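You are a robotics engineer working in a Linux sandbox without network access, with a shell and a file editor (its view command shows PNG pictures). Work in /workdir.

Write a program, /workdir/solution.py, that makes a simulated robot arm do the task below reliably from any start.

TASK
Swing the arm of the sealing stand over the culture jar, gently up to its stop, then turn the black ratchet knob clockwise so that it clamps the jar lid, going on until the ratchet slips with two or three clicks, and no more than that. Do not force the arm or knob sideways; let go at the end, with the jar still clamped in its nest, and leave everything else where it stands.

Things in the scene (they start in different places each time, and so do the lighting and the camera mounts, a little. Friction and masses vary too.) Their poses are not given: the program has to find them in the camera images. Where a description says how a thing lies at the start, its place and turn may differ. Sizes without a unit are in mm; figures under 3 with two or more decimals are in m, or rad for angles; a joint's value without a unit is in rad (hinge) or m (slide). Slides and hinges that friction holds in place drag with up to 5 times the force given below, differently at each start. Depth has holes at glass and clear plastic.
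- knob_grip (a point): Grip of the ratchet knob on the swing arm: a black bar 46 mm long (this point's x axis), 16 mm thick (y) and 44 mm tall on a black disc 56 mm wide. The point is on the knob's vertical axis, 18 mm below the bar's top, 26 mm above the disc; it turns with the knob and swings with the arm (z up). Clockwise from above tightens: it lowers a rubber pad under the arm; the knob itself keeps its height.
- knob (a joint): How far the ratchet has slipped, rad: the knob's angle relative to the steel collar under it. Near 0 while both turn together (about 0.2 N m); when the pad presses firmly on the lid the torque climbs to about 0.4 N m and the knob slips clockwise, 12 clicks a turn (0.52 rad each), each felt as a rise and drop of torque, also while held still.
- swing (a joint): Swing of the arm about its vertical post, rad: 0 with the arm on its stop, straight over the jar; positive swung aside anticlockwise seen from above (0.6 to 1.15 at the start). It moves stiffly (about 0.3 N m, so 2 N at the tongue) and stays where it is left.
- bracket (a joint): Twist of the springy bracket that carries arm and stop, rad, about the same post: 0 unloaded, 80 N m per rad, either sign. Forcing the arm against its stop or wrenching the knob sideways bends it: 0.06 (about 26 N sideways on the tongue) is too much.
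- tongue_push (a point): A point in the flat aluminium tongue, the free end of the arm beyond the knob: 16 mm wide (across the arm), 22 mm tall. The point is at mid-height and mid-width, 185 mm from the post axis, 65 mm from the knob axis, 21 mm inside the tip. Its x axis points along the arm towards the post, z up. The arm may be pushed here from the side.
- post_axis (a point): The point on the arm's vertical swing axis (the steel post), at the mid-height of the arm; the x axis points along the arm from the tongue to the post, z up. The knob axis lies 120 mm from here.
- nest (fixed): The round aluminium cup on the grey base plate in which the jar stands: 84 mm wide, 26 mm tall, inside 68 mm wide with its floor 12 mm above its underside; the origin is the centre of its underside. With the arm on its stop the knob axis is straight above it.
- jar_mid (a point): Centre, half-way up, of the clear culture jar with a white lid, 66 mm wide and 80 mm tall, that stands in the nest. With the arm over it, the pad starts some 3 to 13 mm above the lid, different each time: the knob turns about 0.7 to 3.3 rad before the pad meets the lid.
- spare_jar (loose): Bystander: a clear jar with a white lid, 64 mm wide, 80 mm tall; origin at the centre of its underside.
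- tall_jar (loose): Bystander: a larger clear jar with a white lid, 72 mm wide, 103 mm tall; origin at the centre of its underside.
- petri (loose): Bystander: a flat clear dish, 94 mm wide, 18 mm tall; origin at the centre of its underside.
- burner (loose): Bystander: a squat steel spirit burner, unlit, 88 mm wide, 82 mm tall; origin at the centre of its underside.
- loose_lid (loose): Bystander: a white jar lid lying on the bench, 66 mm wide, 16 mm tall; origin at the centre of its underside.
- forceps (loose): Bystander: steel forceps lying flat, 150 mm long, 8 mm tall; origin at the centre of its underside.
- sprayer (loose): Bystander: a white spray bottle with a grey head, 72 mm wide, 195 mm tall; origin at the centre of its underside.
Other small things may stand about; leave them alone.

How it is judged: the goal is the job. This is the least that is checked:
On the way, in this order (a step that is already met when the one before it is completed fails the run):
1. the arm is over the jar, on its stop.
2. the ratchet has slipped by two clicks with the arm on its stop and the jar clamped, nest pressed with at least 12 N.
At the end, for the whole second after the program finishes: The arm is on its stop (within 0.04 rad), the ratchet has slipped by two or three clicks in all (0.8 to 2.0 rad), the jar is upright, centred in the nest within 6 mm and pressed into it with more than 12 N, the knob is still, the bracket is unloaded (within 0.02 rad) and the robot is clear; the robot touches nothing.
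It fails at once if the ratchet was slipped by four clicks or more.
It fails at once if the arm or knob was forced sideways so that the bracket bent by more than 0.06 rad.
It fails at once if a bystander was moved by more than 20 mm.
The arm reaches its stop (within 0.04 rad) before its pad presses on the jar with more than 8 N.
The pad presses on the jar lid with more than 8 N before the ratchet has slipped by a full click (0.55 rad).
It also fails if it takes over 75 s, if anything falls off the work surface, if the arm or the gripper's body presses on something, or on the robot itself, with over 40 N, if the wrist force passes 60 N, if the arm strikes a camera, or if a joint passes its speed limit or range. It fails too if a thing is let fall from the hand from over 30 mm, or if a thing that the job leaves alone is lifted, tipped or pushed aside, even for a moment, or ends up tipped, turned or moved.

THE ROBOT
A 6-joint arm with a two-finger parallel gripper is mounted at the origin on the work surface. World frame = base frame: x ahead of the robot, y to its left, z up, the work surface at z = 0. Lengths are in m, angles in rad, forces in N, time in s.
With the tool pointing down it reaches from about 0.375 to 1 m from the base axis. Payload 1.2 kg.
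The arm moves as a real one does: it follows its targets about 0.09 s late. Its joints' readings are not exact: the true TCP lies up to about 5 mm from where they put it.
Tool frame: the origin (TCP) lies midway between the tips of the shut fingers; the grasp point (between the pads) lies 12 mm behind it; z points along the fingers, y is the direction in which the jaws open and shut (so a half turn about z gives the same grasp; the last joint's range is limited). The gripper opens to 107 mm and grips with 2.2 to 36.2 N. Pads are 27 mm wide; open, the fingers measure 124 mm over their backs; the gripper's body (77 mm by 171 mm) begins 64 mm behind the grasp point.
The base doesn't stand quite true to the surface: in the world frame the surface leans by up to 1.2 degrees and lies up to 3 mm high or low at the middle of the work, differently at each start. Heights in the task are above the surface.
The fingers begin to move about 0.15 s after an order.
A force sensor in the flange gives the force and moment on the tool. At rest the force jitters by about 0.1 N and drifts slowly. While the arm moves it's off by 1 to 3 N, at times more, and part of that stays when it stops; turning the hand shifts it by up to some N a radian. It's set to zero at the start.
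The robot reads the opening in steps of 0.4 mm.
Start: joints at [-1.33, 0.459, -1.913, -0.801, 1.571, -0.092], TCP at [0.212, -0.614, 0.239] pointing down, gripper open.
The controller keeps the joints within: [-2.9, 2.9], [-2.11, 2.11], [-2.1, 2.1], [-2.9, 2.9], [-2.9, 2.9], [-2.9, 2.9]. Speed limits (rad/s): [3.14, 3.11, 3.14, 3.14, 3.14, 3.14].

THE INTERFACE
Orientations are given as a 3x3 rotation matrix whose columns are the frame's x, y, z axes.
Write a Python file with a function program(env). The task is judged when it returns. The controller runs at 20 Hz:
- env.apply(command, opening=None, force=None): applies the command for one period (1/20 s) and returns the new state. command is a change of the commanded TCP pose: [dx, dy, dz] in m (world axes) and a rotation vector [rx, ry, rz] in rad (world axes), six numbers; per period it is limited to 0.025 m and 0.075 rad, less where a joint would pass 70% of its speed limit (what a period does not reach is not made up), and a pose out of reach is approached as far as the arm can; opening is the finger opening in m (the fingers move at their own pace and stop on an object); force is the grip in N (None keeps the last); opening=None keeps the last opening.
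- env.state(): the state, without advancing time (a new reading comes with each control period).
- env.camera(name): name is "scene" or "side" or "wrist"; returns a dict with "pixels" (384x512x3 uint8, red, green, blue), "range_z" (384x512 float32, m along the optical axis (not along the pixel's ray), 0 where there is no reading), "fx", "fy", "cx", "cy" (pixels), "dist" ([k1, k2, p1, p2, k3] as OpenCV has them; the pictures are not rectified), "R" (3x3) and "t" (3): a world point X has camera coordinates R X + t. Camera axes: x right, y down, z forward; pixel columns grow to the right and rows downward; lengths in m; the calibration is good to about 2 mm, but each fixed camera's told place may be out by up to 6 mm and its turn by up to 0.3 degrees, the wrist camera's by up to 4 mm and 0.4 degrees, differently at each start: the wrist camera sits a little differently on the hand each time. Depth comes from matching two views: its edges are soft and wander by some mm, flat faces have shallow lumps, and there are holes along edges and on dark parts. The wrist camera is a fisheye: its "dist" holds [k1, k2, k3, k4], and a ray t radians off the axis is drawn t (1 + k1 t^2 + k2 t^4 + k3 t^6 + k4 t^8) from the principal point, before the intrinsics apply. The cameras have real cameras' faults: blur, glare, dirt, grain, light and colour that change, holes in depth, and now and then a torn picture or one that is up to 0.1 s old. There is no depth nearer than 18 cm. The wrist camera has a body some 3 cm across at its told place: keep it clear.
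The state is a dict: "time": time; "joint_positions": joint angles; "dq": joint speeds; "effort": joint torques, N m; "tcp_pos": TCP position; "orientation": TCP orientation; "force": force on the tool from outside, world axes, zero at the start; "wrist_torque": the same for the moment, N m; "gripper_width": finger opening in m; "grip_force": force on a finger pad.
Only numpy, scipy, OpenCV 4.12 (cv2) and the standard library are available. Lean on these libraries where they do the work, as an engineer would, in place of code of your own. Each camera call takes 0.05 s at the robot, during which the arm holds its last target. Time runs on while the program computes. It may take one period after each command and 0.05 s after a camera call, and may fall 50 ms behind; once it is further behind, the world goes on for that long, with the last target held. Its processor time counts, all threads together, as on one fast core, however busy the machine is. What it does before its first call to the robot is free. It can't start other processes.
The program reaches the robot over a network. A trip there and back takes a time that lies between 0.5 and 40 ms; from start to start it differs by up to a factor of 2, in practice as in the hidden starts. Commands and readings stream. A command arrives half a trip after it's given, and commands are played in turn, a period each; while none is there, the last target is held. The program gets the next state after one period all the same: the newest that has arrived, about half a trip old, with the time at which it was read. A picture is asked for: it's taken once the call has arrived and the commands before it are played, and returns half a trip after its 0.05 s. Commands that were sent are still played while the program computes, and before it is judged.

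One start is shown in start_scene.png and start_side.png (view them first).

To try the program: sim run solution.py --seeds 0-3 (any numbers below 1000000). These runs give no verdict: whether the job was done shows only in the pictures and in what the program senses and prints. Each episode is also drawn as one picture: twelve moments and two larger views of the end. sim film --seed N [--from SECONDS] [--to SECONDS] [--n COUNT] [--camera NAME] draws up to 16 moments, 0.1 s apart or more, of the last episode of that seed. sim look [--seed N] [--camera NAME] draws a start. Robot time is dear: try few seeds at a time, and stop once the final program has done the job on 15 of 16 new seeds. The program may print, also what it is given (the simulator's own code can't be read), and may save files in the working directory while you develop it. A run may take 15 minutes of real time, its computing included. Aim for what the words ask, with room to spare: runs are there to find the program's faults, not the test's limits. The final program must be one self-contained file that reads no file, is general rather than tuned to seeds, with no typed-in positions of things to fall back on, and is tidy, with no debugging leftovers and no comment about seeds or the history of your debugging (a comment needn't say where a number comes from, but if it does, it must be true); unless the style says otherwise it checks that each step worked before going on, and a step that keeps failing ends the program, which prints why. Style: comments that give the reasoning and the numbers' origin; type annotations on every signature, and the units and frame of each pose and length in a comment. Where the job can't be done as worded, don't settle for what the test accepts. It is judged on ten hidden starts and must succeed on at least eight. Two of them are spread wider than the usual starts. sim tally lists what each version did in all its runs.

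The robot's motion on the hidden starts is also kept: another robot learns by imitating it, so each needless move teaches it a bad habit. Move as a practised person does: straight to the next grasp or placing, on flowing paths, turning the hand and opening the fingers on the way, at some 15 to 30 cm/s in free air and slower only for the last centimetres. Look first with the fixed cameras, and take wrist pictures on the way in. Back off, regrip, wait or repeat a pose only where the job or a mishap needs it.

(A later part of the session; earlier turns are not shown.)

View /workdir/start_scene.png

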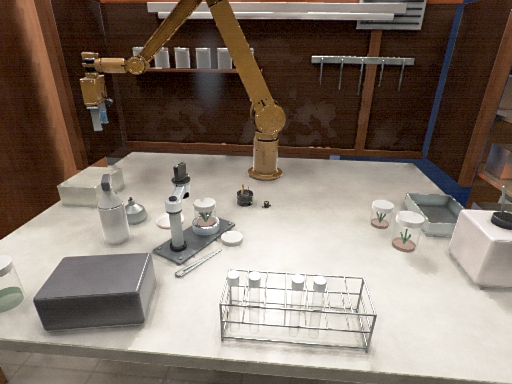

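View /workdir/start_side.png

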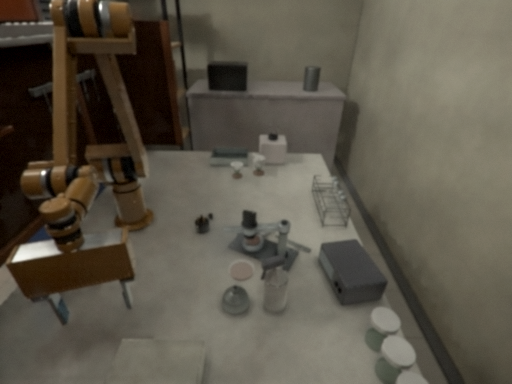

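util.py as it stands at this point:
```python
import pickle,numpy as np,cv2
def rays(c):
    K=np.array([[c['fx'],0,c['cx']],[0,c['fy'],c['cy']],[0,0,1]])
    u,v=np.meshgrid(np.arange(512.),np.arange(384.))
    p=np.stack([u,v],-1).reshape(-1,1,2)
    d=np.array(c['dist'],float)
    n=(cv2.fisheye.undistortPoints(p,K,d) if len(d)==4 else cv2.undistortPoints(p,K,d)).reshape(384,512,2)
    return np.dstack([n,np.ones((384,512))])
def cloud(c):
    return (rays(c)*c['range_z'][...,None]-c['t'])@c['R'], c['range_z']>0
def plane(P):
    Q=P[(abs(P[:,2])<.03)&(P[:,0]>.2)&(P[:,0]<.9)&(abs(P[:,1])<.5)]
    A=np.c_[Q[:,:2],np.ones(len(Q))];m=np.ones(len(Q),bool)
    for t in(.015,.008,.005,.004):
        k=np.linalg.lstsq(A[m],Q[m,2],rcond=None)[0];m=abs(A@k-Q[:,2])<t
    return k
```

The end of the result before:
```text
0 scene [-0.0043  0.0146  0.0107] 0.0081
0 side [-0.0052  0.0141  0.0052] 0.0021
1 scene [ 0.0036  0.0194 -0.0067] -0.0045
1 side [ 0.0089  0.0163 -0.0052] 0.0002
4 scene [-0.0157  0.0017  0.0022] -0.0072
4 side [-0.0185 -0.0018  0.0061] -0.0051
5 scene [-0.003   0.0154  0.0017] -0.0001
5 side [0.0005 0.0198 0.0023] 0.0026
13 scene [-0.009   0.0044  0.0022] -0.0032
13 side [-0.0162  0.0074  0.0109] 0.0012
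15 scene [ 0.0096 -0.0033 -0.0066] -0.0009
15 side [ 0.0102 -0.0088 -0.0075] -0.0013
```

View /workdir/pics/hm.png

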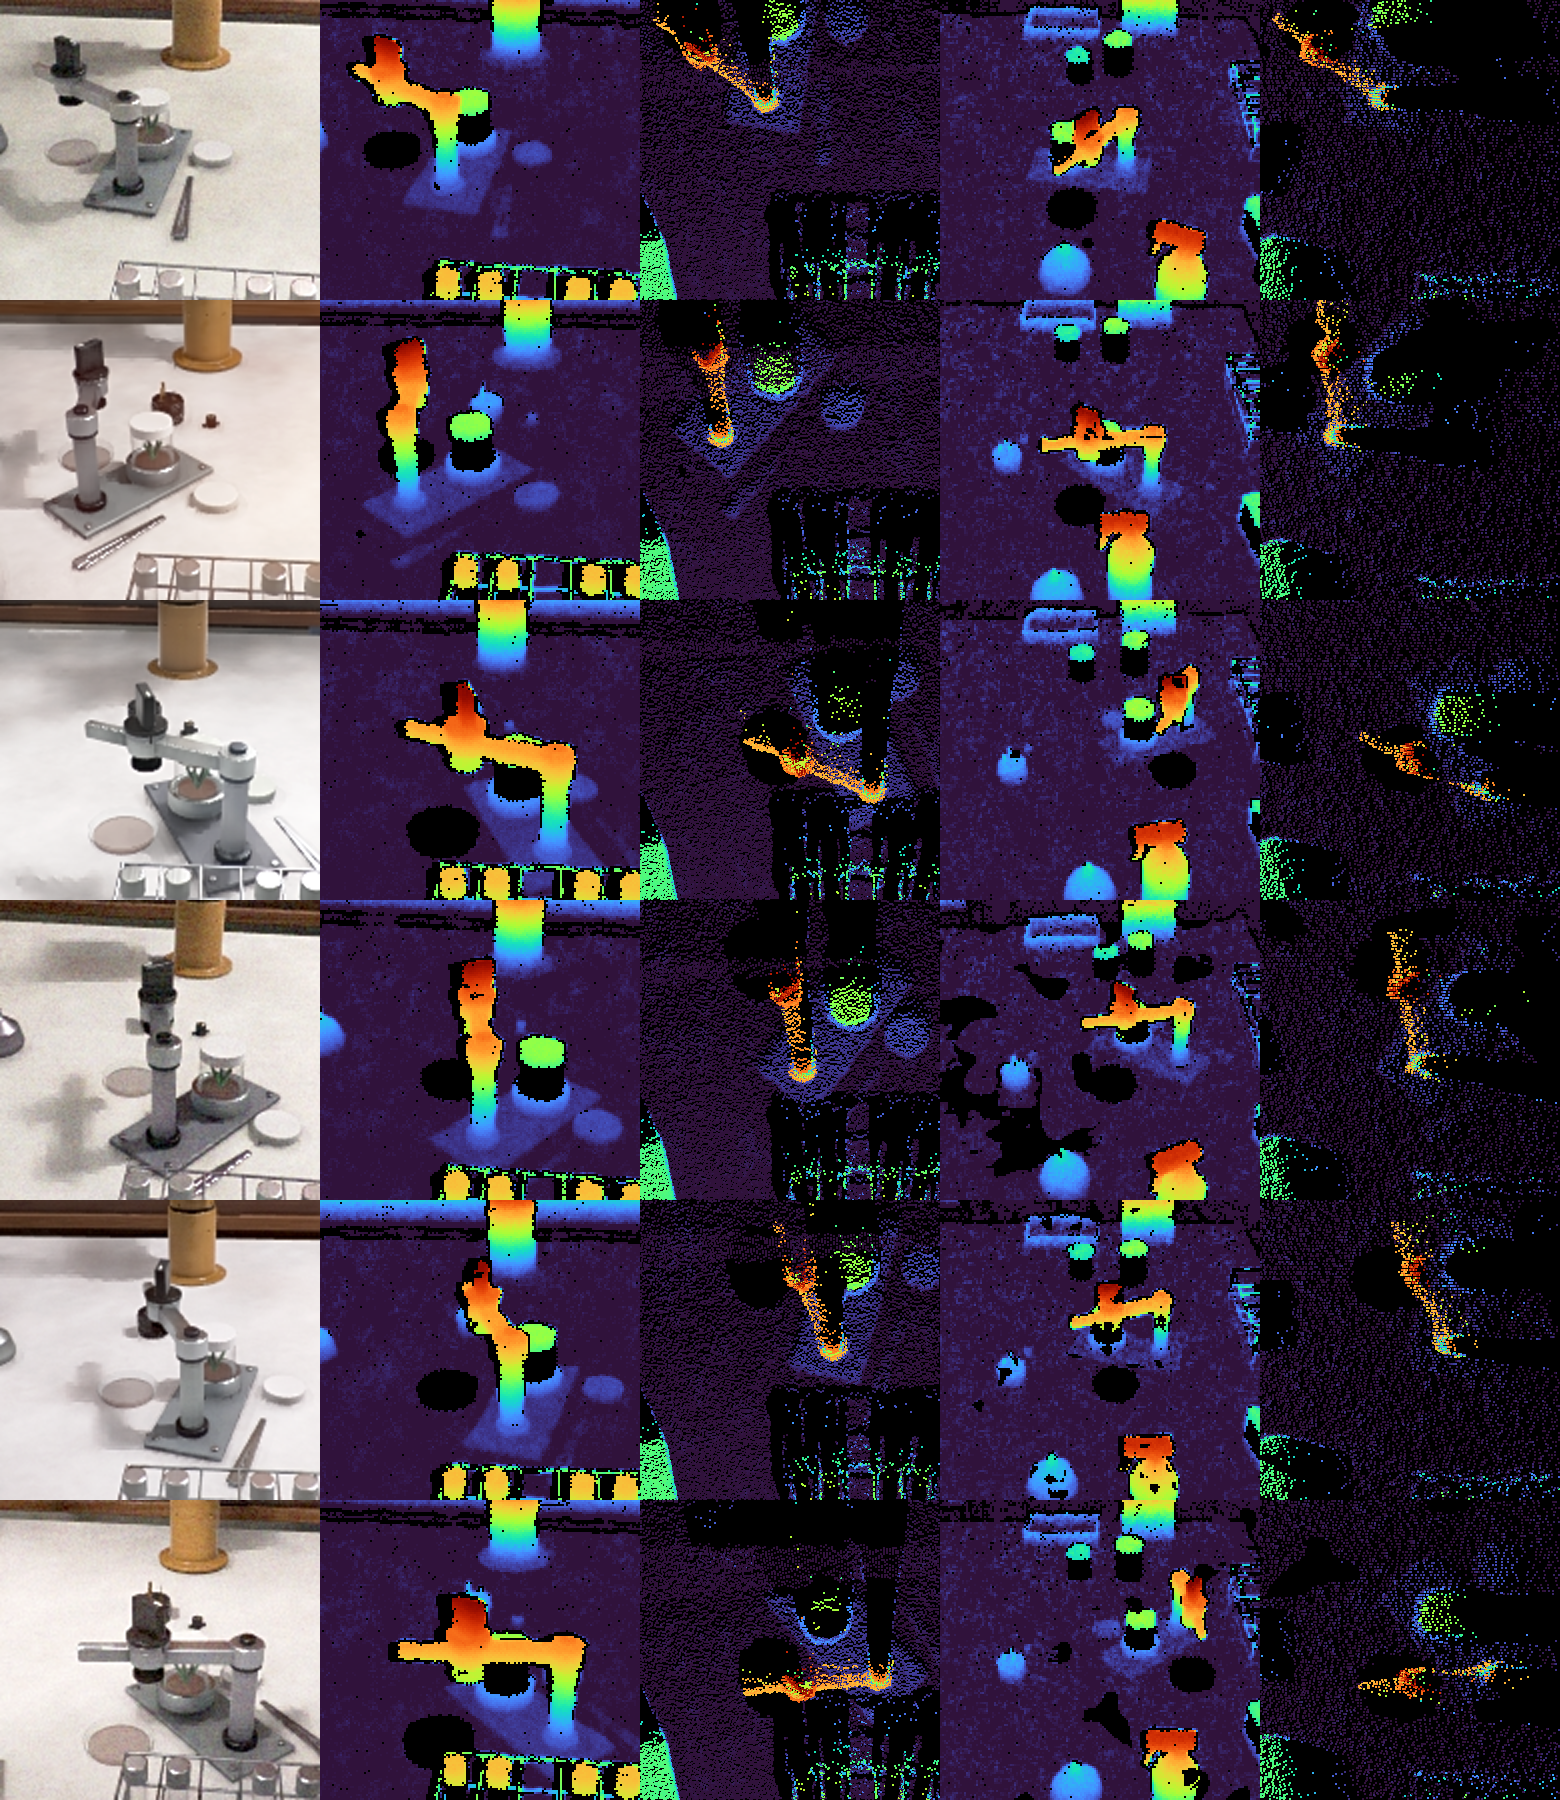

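```bash
cd /workdir; cat > coarse.py <<'E'
from scipy.spatial import cKDTree
def coarse(cams):
    S=[];pls=[]
    for c in cams:
        P,ok=cloud(c);P=P[ok];pl=plane(P);pls.append(pl);P[:,2]-=P[:,:2]@pl[:2]+pl[2]
        r=np.hypot(P[:,0],P[:,1]);S.append(P[(r>.25)&(r<1.05)&(P[:,0]>.1)&(P[:,2]>.03)&(P[:,2]<.24)])
    P=np.vstack(S);g=.005;o=np.array([-.3,-1.4])
    def occ(lo,hi,k):
        m=np.zeros((360,560),'u1');q=((P[(P[:,2]>lo)&(P[:,2]<hi),:2]-o)/g).astype(int);m[q[:,0],q[:,1]]=1
        return cv2.blur(m.astype('f4'),(k,k))
    A,K,T,L=occ(.135,.17,3),occ(.19,.23,5),occ(.04,.12,7),occ(.085,.11,11)
    def at(M,p): q=((p-o)/g).astype(int);return M[q[...,0],q[...,1]]
    k=np.argwhere(K>.2)*g+o+g/2;a=np.arange(0,6.283,.05);u=np.c_[np.cos(a),np.sin(a)]
    s=np.mean([at(A,k[:,None]+d*u) for d in np.arange(-.08,.121,.02)],0)*np.sqrt(at(T,k[:,None]+.12*u)*at(K,k)[:,None])
    i,j=np.unravel_index(s.argmax(),s.shape);post=k[i]+.12*u[j]
    sw=np.arange(.3,1.5,.02);b=a[j]-sw;ls=at(L,post-.12*np.c_[np.cos(b),np.sin(b)])
    return post,a[j],sw[ls.argmax()],s.max(),ls.max(),np.mean(pls,0),P
E
cat util.py coarse.py > t.py; cat >> t.py <<'E'
al=[]
for k in range(16):
    d=pickle.load(open(f'data/cap{k}.pkl','rb'));r=coarse([d['scene'][0],d['side'][0]]);print(k,*[np.round(x,3) for x in r[:5]])
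E
python3 t.py
cat util.py coarse.py > ex1.py; cat >> ex1.py <<'E'
from scipy.spatial.transform import Rotation as Ro
import os
def Rd(y): c,s=np.cos(y),np.sin(y);return np.array([[c,s,0],[s,-c,0],[0,0,-1.]])
def program(env):
    cams=[env.camera('scene'),env.camera('side')];post,a,sw,_,_,pl,_=coarse(cams);a=(a+np.pi)%(2*np.pi)-np.pi
    s=env.state();cur=[s['tcp_pos'].copy(),s['orientation'].copy()];log=[];pics=[]
    def go(p,y,T,shots=()):
        n=int(T*20);dp=p-cur[0];dr=Ro.from_matrix(Rd(y)@cur[1].T).as_rotvec();f=lambda t:t**3*(10-15*t+6*t*t)
        for i in range(n):
            w=f((i+1)/n)-f(i/n);log.append(env.apply(np.r_[dp*w,dr*w],opening=.05))
            if i in shots: pics.append((env.state(),env.camera('wrist'),env.state()))
        cur[:]=p,Rd(y)
    def snap():
        for i in range(4): log.append(env.apply(np.zeros(6)))
        pics.append((env.state(),env.camera('wrist'),env.state()))
    u=np.array([np.cos(a),np.sin(a)])
    go(cur[0]+[0,0,.04],-1.1,.5)
    go(np.r_[post-.19*u,.28],a,3.6,(50,58));snap()
    go(np.r_[post-.19*u,.24],a,.6);snap()
    v=np.array([-u[1],u[0]])
    go(np.r_[post-.1*u+.16*v,.25],a+1.57,2.2);snap()
    pickle.dump(dict(cams=cams,pics=pics,log=log,post=post,a=a,sw=sw),open(f'/workdir/data/ex1_{post[0]:.3f}_{post[1]:.3f}.pkl','wb'))
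    print(post,a,sw)
E
sim run ex1.py --seeds 0-2; ls data
```

```text
0 [ 0.547 -0.065] 0.95 1.08 0.514 0.711
1 [ 0.601 -0.13 ] 0.15 0.88 0.585 0.793
2 [ 0.627 -0.022] 0.85 0.84 0.639 0.562
3 [ 0.592 -0.104] 0.9 0.82 0.602 0.686
4 [0.686 0.099] 1.2 0.72 0.53 0.529
5 [ 0.649 -0.008] 0.25 0.94 0.611 0.843
6 [ 0.625 -0.035] 0.55 0.68 0.662 0.529
7 [0.618 0.034] 0.4 0.8 0.598 0.727
8 [0.611 0.109] 0.8 0.7 0.533 0.14
9 [ 0.675 -0.086] 0.75 0.94 0.65 0.876
10 [0.658 0.125] 0.5 0.68 0.566 0.496
11 [0.697 0.072] 1.15 0.46 0.563 0.512
12 [ 0.589 -0.09 ] 0.7 0.96 0.578 0.81
13 [0.616 0.04 ] 0.45 0.74 0.557 0.587
14 [0.656 0.039] 0.8 0.94 0.667 0.628
15 [0.663 0.102] 1.65 0.92 0.501 0.529
seed 0: ran (9.27 s, 0.05 s of it while the program computed)
  peaks (forces smoothed over 0.04 s; joint_speed as a share of its limit): {'wrist_N': 1.23, 'joint_speed': 0.35}
  printed:
    [ 0.54730197 -0.05989014] 0.9500000000000002 1.0400000000000007
seed 1: ran (9.25 s)
  peaks (forces smoothed over 0.04 s; joint_speed as a share of its limit): {'wrist_N': 1.76, 'joint_speed': 0.36}
  printed:
    [0.68598293 0.09934469] 1.2000000000000002 0.8200000000000005
seed 2: ran (9.24 s)
  peaks (forces smoothed over 0.04 s; joint_speed as a share of its limit): {'wrist_N': 1.32, 'joint_speed': 0.32}
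  printed:
    [ 0.60115253 -0.12956742] 0.1499999999999999 0.8800000000000006
seed 0 drawn, picture: /workdir/pics/film_19_0.png
seed 1 drawn, picture: /workdir/pics/film_19_1.png
seed 2 drawn, picture: /workdir/pics/film_19_2.png
3 run
cap0.pkl
cap1.pkl
cap10.pkl
cap11.pkl
cap12.pkl
cap13.pkl
cap14.pkl
cap15.pkl
cap2.pkl
cap3.pkl
cap4.pkl
cap5.pkl
cap6.pkl
cap7.pkl
cap8.pkl
cap9.pkl
ex1_0.547_-0.060.pkl
ex1_0.601_-0.130.pkl
ex1_0.686_0.099.pkl
```

```bash
cd /workdir; cat > v1.py <<'E'
from util import *
import glob
rows=[]
for f in sorted(glob.glob('data/ex1*')):
    d=pickle.load(open(f,'rb'));r=[];r2=[]
    for s0,c,s1 in [d['pics'][i] for i in (0,1,2,4)]:
        P,ok=cloud(c);pl=plane(P[ok]);H=P[...,2]-(P[...,:2]@pl[:2]+pl[2])
        C=-c['R'].T@c['t']
        print(s0['time'],s1['time'],pl.round(4),(s0['orientation'].T@(C-s0['tcp_pos'])).round(4),(s1['orientation'].T@(C-s1['tcp_pos'])).round(4))
        col=cv2.applyColorMap(np.clip(H/.22*255,0,255).astype('u1'),cv2.COLORMAP_TURBO);col[~ok]=0
        r.append(c['pixels'][...,::-1]);r2.append(col)
    rows+=[np.hstack(r),np.hstack(r2)]
cv2.imwrite('pics/w.png',np.vstack(rows))
E
python3 v1.py
```

View /workdir/pics/w.png

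```text
3.2167 3.2833 [-0.0089  0.021   0.0089] [ 0.0744 -0.0034 -0.1573] [ 0.0639  0.0043 -0.1567]
3.6833 3.75 [-0.0105  0.0193  0.0089] [ 0.0739 -0.0028 -0.1572] [ 0.0677  0.0005 -0.1572]
4.6 4.6583 [-0.0112  0.0183  0.0089] [ 0.0731 -0.0023 -0.1572] [ 0.0731 -0.0024 -0.1572]
7.9167 7.975 [-0.0086  0.0071  0.0055] [ 0.0731 -0.0023 -0.1572] [ 0.0731 -0.0023 -0.1572]
3.1667 3.2333 [-0.0001  0.0167 -0.0029] [ 0.0744 -0.0059 -0.1575] [ 0.069   0.0077 -0.1566]
3.6333 3.6917 [-0.0004  0.0161 -0.003 ] [ 0.074  -0.0044 -0.1573] [ 0.0708  0.0023 -0.157 ]
4.5417 4.6083 [-0.0005  0.0158 -0.0029] [ 0.0731 -0.0023 -0.1572] [ 0.0731 -0.0023 -0.1572]
7.8667 7.9333 [-0.0002  0.0159 -0.0031] [ 0.0731 -0.0023 -0.1572] [ 0.0731 -0.0024 -0.1572]
3.175 3.2417 [-0.0247  0.0034  0.0122] [ 0.0752 -0.0032 -0.1572] [ 0.0589  0.0026 -0.1572]
3.6417 3.7083 [-0.0252  0.0019  0.0124] [ 0.0743 -0.0025 -0.1572] [ 0.0652 -0.0018 -0.1573]
4.5583 4.6167 [-0.0253  0.001   0.0125] [ 0.0731 -0.0023 -0.1572] [ 0.0731 -0.0023 -0.1572]
7.8833 7.95 [-0.0218 -0.0038  0.0101] [ 0.0731 -0.0023 -0.1572] [ 0.0731 -0.0023 -0.1572]
```

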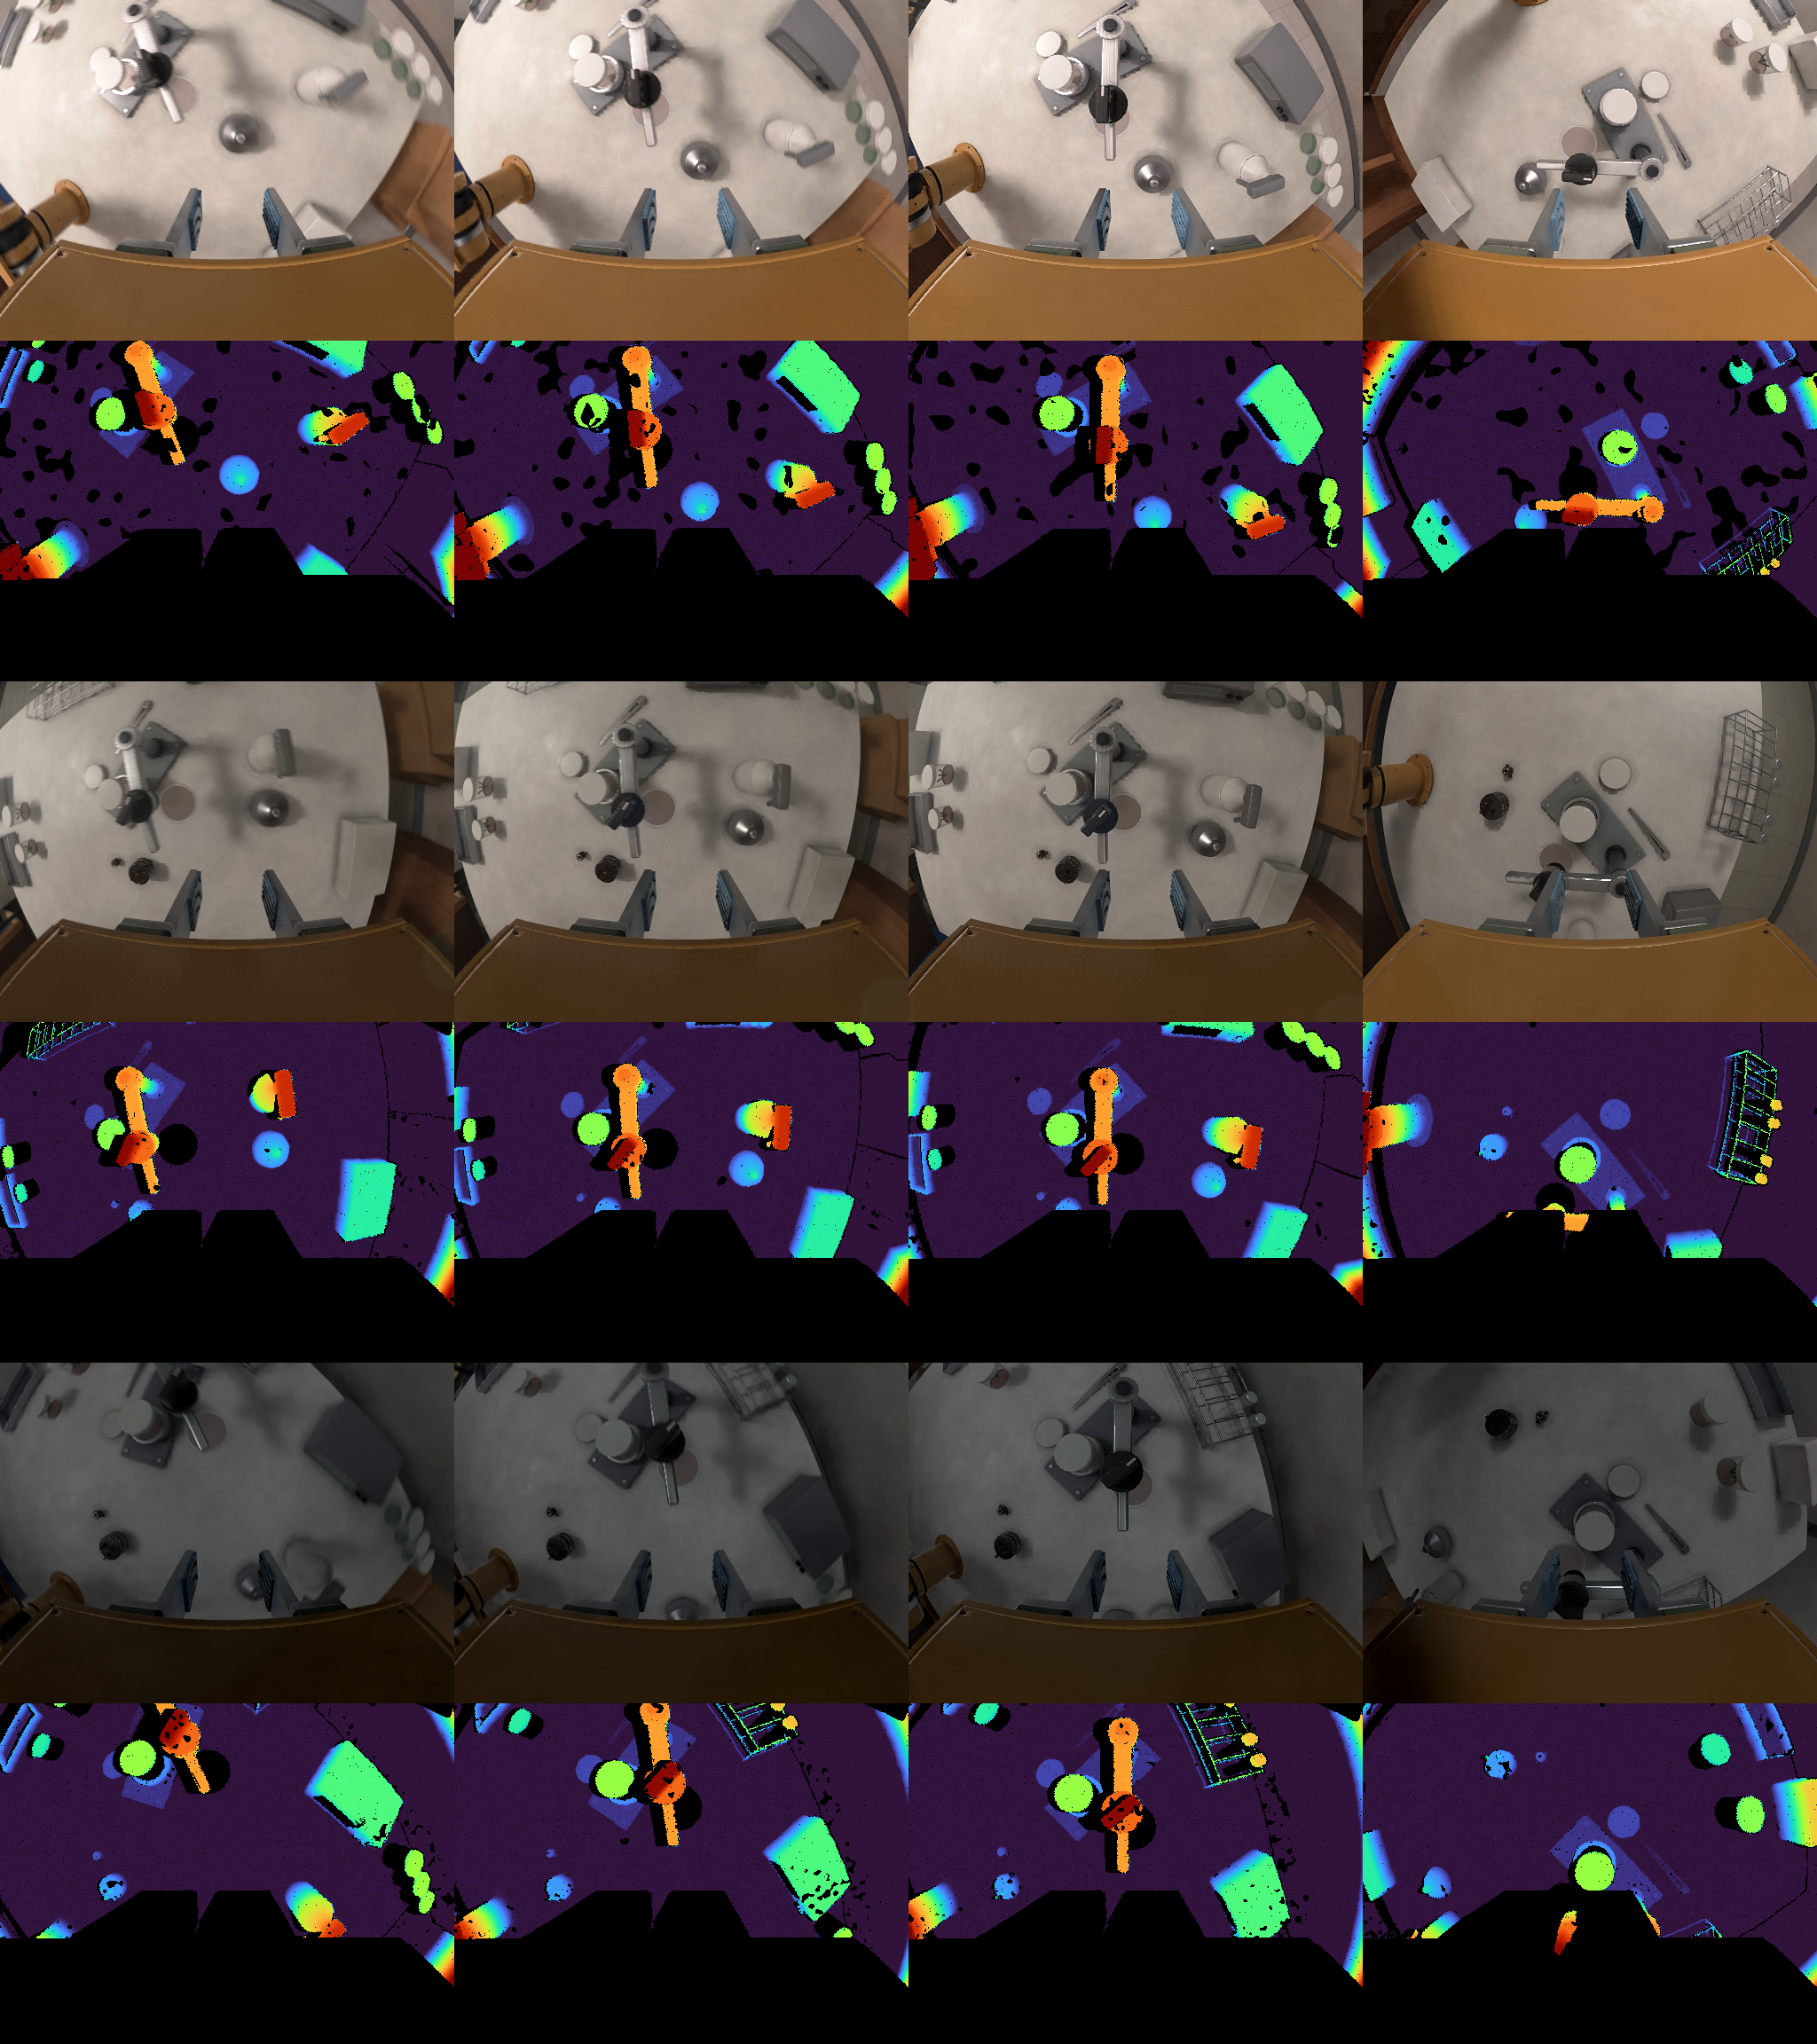

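```bash
cd /workdir; cat > v2.py <<'E'
from util import *
import glob
rows=[]
for f in sorted(glob.glob('data/ex1*')):
    d=pickle.load(open(f,'rb'));a=d['a'];u=np.array([np.cos(a),np.sin(a)]);v=np.array([-u[1],u[0]])
    s0,c,s1=d['pics'][2];print(d['post']-.19*u,s1['tcp_pos'],s1['joint_positions'].round(2),a,np.arctan2(*s1['orientation'][1::-1,0]))
    q=np.array([s['joint_positions'] for s in d['log']]);print(q.min(0).round(2),q.max(0).round(2))
    P,ok=cloud(c);pl=plane(P[ok]);H=P[...,2]-(P[...,:2]@pl[:2]+pl[2])
    X=(P[...,:2]-d['post'])@u;Y=(P[...,:2]-d['post'])@v
    m=ok&(X>-.24)&(X<.06)&(Y>-.05)&(Y<.15)&(H>.0)
    col=cv2.applyColorMap(np.clip((H-.08)/.15*255,0,255).astype('u1'),cv2.COLORMAP_TURBO)
    a1=np.zeros((500,750,3),'u1');a2=a1.copy()
    for x,y,h,cc in sorted(zip(X[m],Y[m],H[m],col[m].tolist()),key=lambda t:t[2]):
        cv2.circle(a1,(int((x+.24)*2500),int((.15-y)*2500)),1,cc,-1)
        cv2.circle(a2,(int((x+.24)*2500),int((.25-h)*2000)),1,cc,-1)
    rows.append(np.hstack([a1,a2,cv2.resize(cv2.convertScaleAbs(c['pixels'][:210,130:300,::-1],alpha=170/np.median(c['pixels'][:210,130:300])),(405,500),interpolation=cv2.INTER_CUBIC)]))
    for n,mm in dict(tongue=(X<-.165)&(H>.12),beam=(X>-.08)&(X<-.03)&(H>.12),bar=(H>.205),disc=(np.hypot(X+.12,Y)<.028)&(H>.165)&(H<.19),lid=(H>.08)&(H<.115)&(Y>.04),hub=(np.hypot(X,Y)<.02)&(H>.12)).items(): print(n,np.percentile(H[m&mm],[10,50,90]).round(4),end=' ')
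    print()
    print(np.array([np.r_[s['force'],s['wrist_torque']] for s in d['log']])[::10].round(3))
cv2.imwrite('pics/w.png',np.vstack(rows))
E
python3 v2.py
```

View /workdir/pics/w.png

```text
[ 0.43678218 -0.21443909] [ 0.46511751 -0.24681797  0.30862144] [-0.59  0.17 -2.1  -0.67  1.55 -1.54] 0.9500000000000002 0.9500751290646637
[-1.33  0.05 -2.1  -0.8   1.48 -2.83] [-0.32  0.46 -1.87 -0.54  1.57 -0.09]
tongue [0.1506 0.1553 0.1567] beam [0.1543 0.1558 0.157 ] bar [0.2133 0.2158 0.2171] disc [0.1707 0.172  0.1737] lid [0.1037 0.1054 0.1068] hub [0.159  0.1608 0.1681] 
[[-6.0000e-02  6.7000e-02  1.0000e-03 -0.0000e+00 -3.0000e-03  5.0000e-03]
 [-1.3790e+00  5.1600e-01 -3.3900e-01  2.6000e-02  4.7000e-02  1.6000e-02]
 [-2.7200e-01  2.1000e-01 -9.0500e-01 -7.0000e-03  2.2000e-02  5.0000e-03]
 [-1.8860e+00  1.2620e+00 -8.4900e-01  2.0000e-03  9.0000e-02  4.0000e-03]
 [-6.7420e+00 -2.0030e+00 -5.5900e-01 -4.1000e-02  2.0500e-01  2.6000e-02]
 [-6.6380e+00 -1.1420e+00 -1.7280e+00 -9.3000e-02  2.3100e-01  7.1000e-02]
 [-7.6080e+00 -6.8000e+00  1.0390e+00 -1.6900e-01  2.1500e-01  8.8000e-02]
 [-7.2600e+00 -8.5560e+00  4.1400e-01 -2.8600e-01  2.4900e-01  1.0600e-01]
 [-6.9630e+00 -8.5840e+00 -1.1670e+00 -2.6900e-01  1.9900e-01  1.1300e-01]
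 [-6.6030e+00 -8.0810e+00  1.5200e-01 -2.4600e-01  2.2400e-01  1.1600e-01]
 [-6.7450e+00 -7.5070e+00 -2.4700e-01 -2.4300e-01  1.8800e-01  1.1200e-01]
 [-6.0170e+00 -8.8250e+00  9.3500e-01 -2.8100e-01  1.9000e-01  1.1900e-01]
 [-6.2880e+00 -1.0982e+01 -1.1600e-01 -3.2100e-01  1.4500e-01  1.3000e-01]
 [-1.6460e+00 -1.1542e+01  3.2000e-02 -3.1700e-01  1.3000e-02  1.3800e-01]
 [ 1.1030e+00 -1.0684e+01 -3.1800e-01 -2.8700e-01 -8.3000e-02  1.2700e-01]]
[ 0.41328602 -0.15796067] [ 0.45763477 -0.20987554  0.32782811] [-0.54  0.1  -2.1  -0.58  1.56 -0.69] 0.1499999999999999 0.15043196076518717
[-1.33  0.1  -2.1  -0.8   1.5  -1.88] [-0.17  0.46 -1.87 -0.58  1.57 -0.09]
tongue [0.1523 0.1556 0.1569] beam [0.1542 0.156  0.1573] bar [0.2142 0.216  0.2171] disc [0.1709 0.1722 0.1735] lid [0.1011 0.1031 0.1045] hub [0.159  0.1609 0.1683] 
[[-4.600e-02  4.800e-02 -4.800e-02 -1.000e-03  3.000e-03 -2.000e-03]
 [ 1.200e-01  5.400e-01  1.870e-01  1.500e-02 -9.000e-03 -6.000e-03]
 [-3.580e-01 -9.150e-01  4.920e-01 -8.000e-03  1.000e-03  3.000e-03]
 [-1.273e+00 -9.400e-02 -6.540e-01 -0.000e+00 -4.000e-03 -2.000e-03]
 [-4.010e-01  1.490e-01  9.000e-03  2.000e-03  2.000e-03  6.000e-03]
 [-1.596e+00  8.000e-01 -8.390e-01 -2.100e-02 -3.200e-02 -1.400e-02]
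 [ 1.790e-01  1.199e+00 -4.800e-02 -6.000e-03 -6.000e-02 -1.300e-02]
 [-8.030e-01  8.850e-01  5.620e-01 -4.700e-02 -2.600e-02 -4.000e-03]
 [ 6.100e-02  1.663e+00  4.600e-02 -1.000e-02 -4.400e-02  1.000e-03]
 [ 4.120e-01  1.359e+00  2.150e-01 -2.000e-03 -2.700e-02 -6.000e-03]
 [-1.033e+00  1.509e+00  3.360e-01 -2.100e-02 -6.400e-02 -7.000e-03]
 [-1.286e+00  9.230e-01  2.200e-02 -2.800e-02 -5.500e-02 -1.500e-02]
 [-1.405e+00  1.645e+00 -6.780e-01  2.000e-03 -5.800e-02  0.000e+00]
 [-1.749e+00  9.980e-01  1.504e+00  6.100e-02 -4.400e-02  0.000e+00]
 [-1.940e+00  7.580e-01 -1.880e-01  7.000e-02 -3.900e-02  1.800e-02]]
[ 0.61713496 -0.07774274] [ 0.62424835 -0.08533344  0.28633982] [-0.23  0.36 -1.9  -0.69  1.57 -1.43] 1.2000000000000002 1.1998230678173452
[-1.33  0.24 -2.1  -0.85  1.55 -2.77] [ 0.    0.46 -1.87 -0.69  1.57 -0.09]
tongue [0.1536 0.1556 0.1568] beam [0.1545 0.1558 0.1569] bar [0.2144 0.2158 0.2169] disc [0.1709 0.1719 0.1732] lid [0.1054 0.1067 0.1079] hub [0.1582 0.1606 0.1682] 
[[ 3.000e-03  6.000e-03 -1.620e-01  4.000e-03 -1.000e-03  1.000e-03]
 [ 5.720e-01  1.137e+00  1.590e-01  1.600e-02 -1.400e-02  2.000e-02]
 [-1.700e-01  1.107e+00 -6.070e-01 -1.300e-02  5.000e-03  2.700e-02]
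 [-4.600e-02  2.080e+00  1.950e-01  1.000e-03 -5.000e-03  4.000e-02]
 [ 3.339e+00  5.225e+00 -8.370e-01  4.500e-02  1.300e-02  5.600e-02]
 [ 2.068e+00  5.659e+00  1.134e+00  5.700e-02 -6.000e-03  1.000e-01]
 [ 1.440e-01  6.397e+00  2.770e-01  6.800e-02 -2.100e-02  1.030e-01]
 [-2.466e+00  7.217e+00 -7.020e-01  2.700e-02  4.300e-02  1.100e-01]
 [-1.857e+00  7.583e+00 -2.560e-01  6.800e-02  9.000e-03  1.050e-01]
 [-1.503e+00  7.360e+00  9.480e-01  6.400e-02  1.000e-03  9.400e-02]
 [-1.912e+00  7.939e+00  5.600e-01  7.400e-02  2.000e-03  1.030e-01]
 [-1.984e+00  7.579e+00 -2.450e-01  5.700e-02 -1.000e-03  1.020e-01]
 [-2.577e+00  8.026e+00  6.800e-02  4.800e-02  2.600e-02  7.800e-02]
 [-6.687e+00  5.792e+00  1.560e-01  6.900e-02  3.900e-02  3.700e-02]
 [-6.198e+00  4.336e+00 -1.950e-01  5.400e-02  3.200e-02  2.100e-02]]
```

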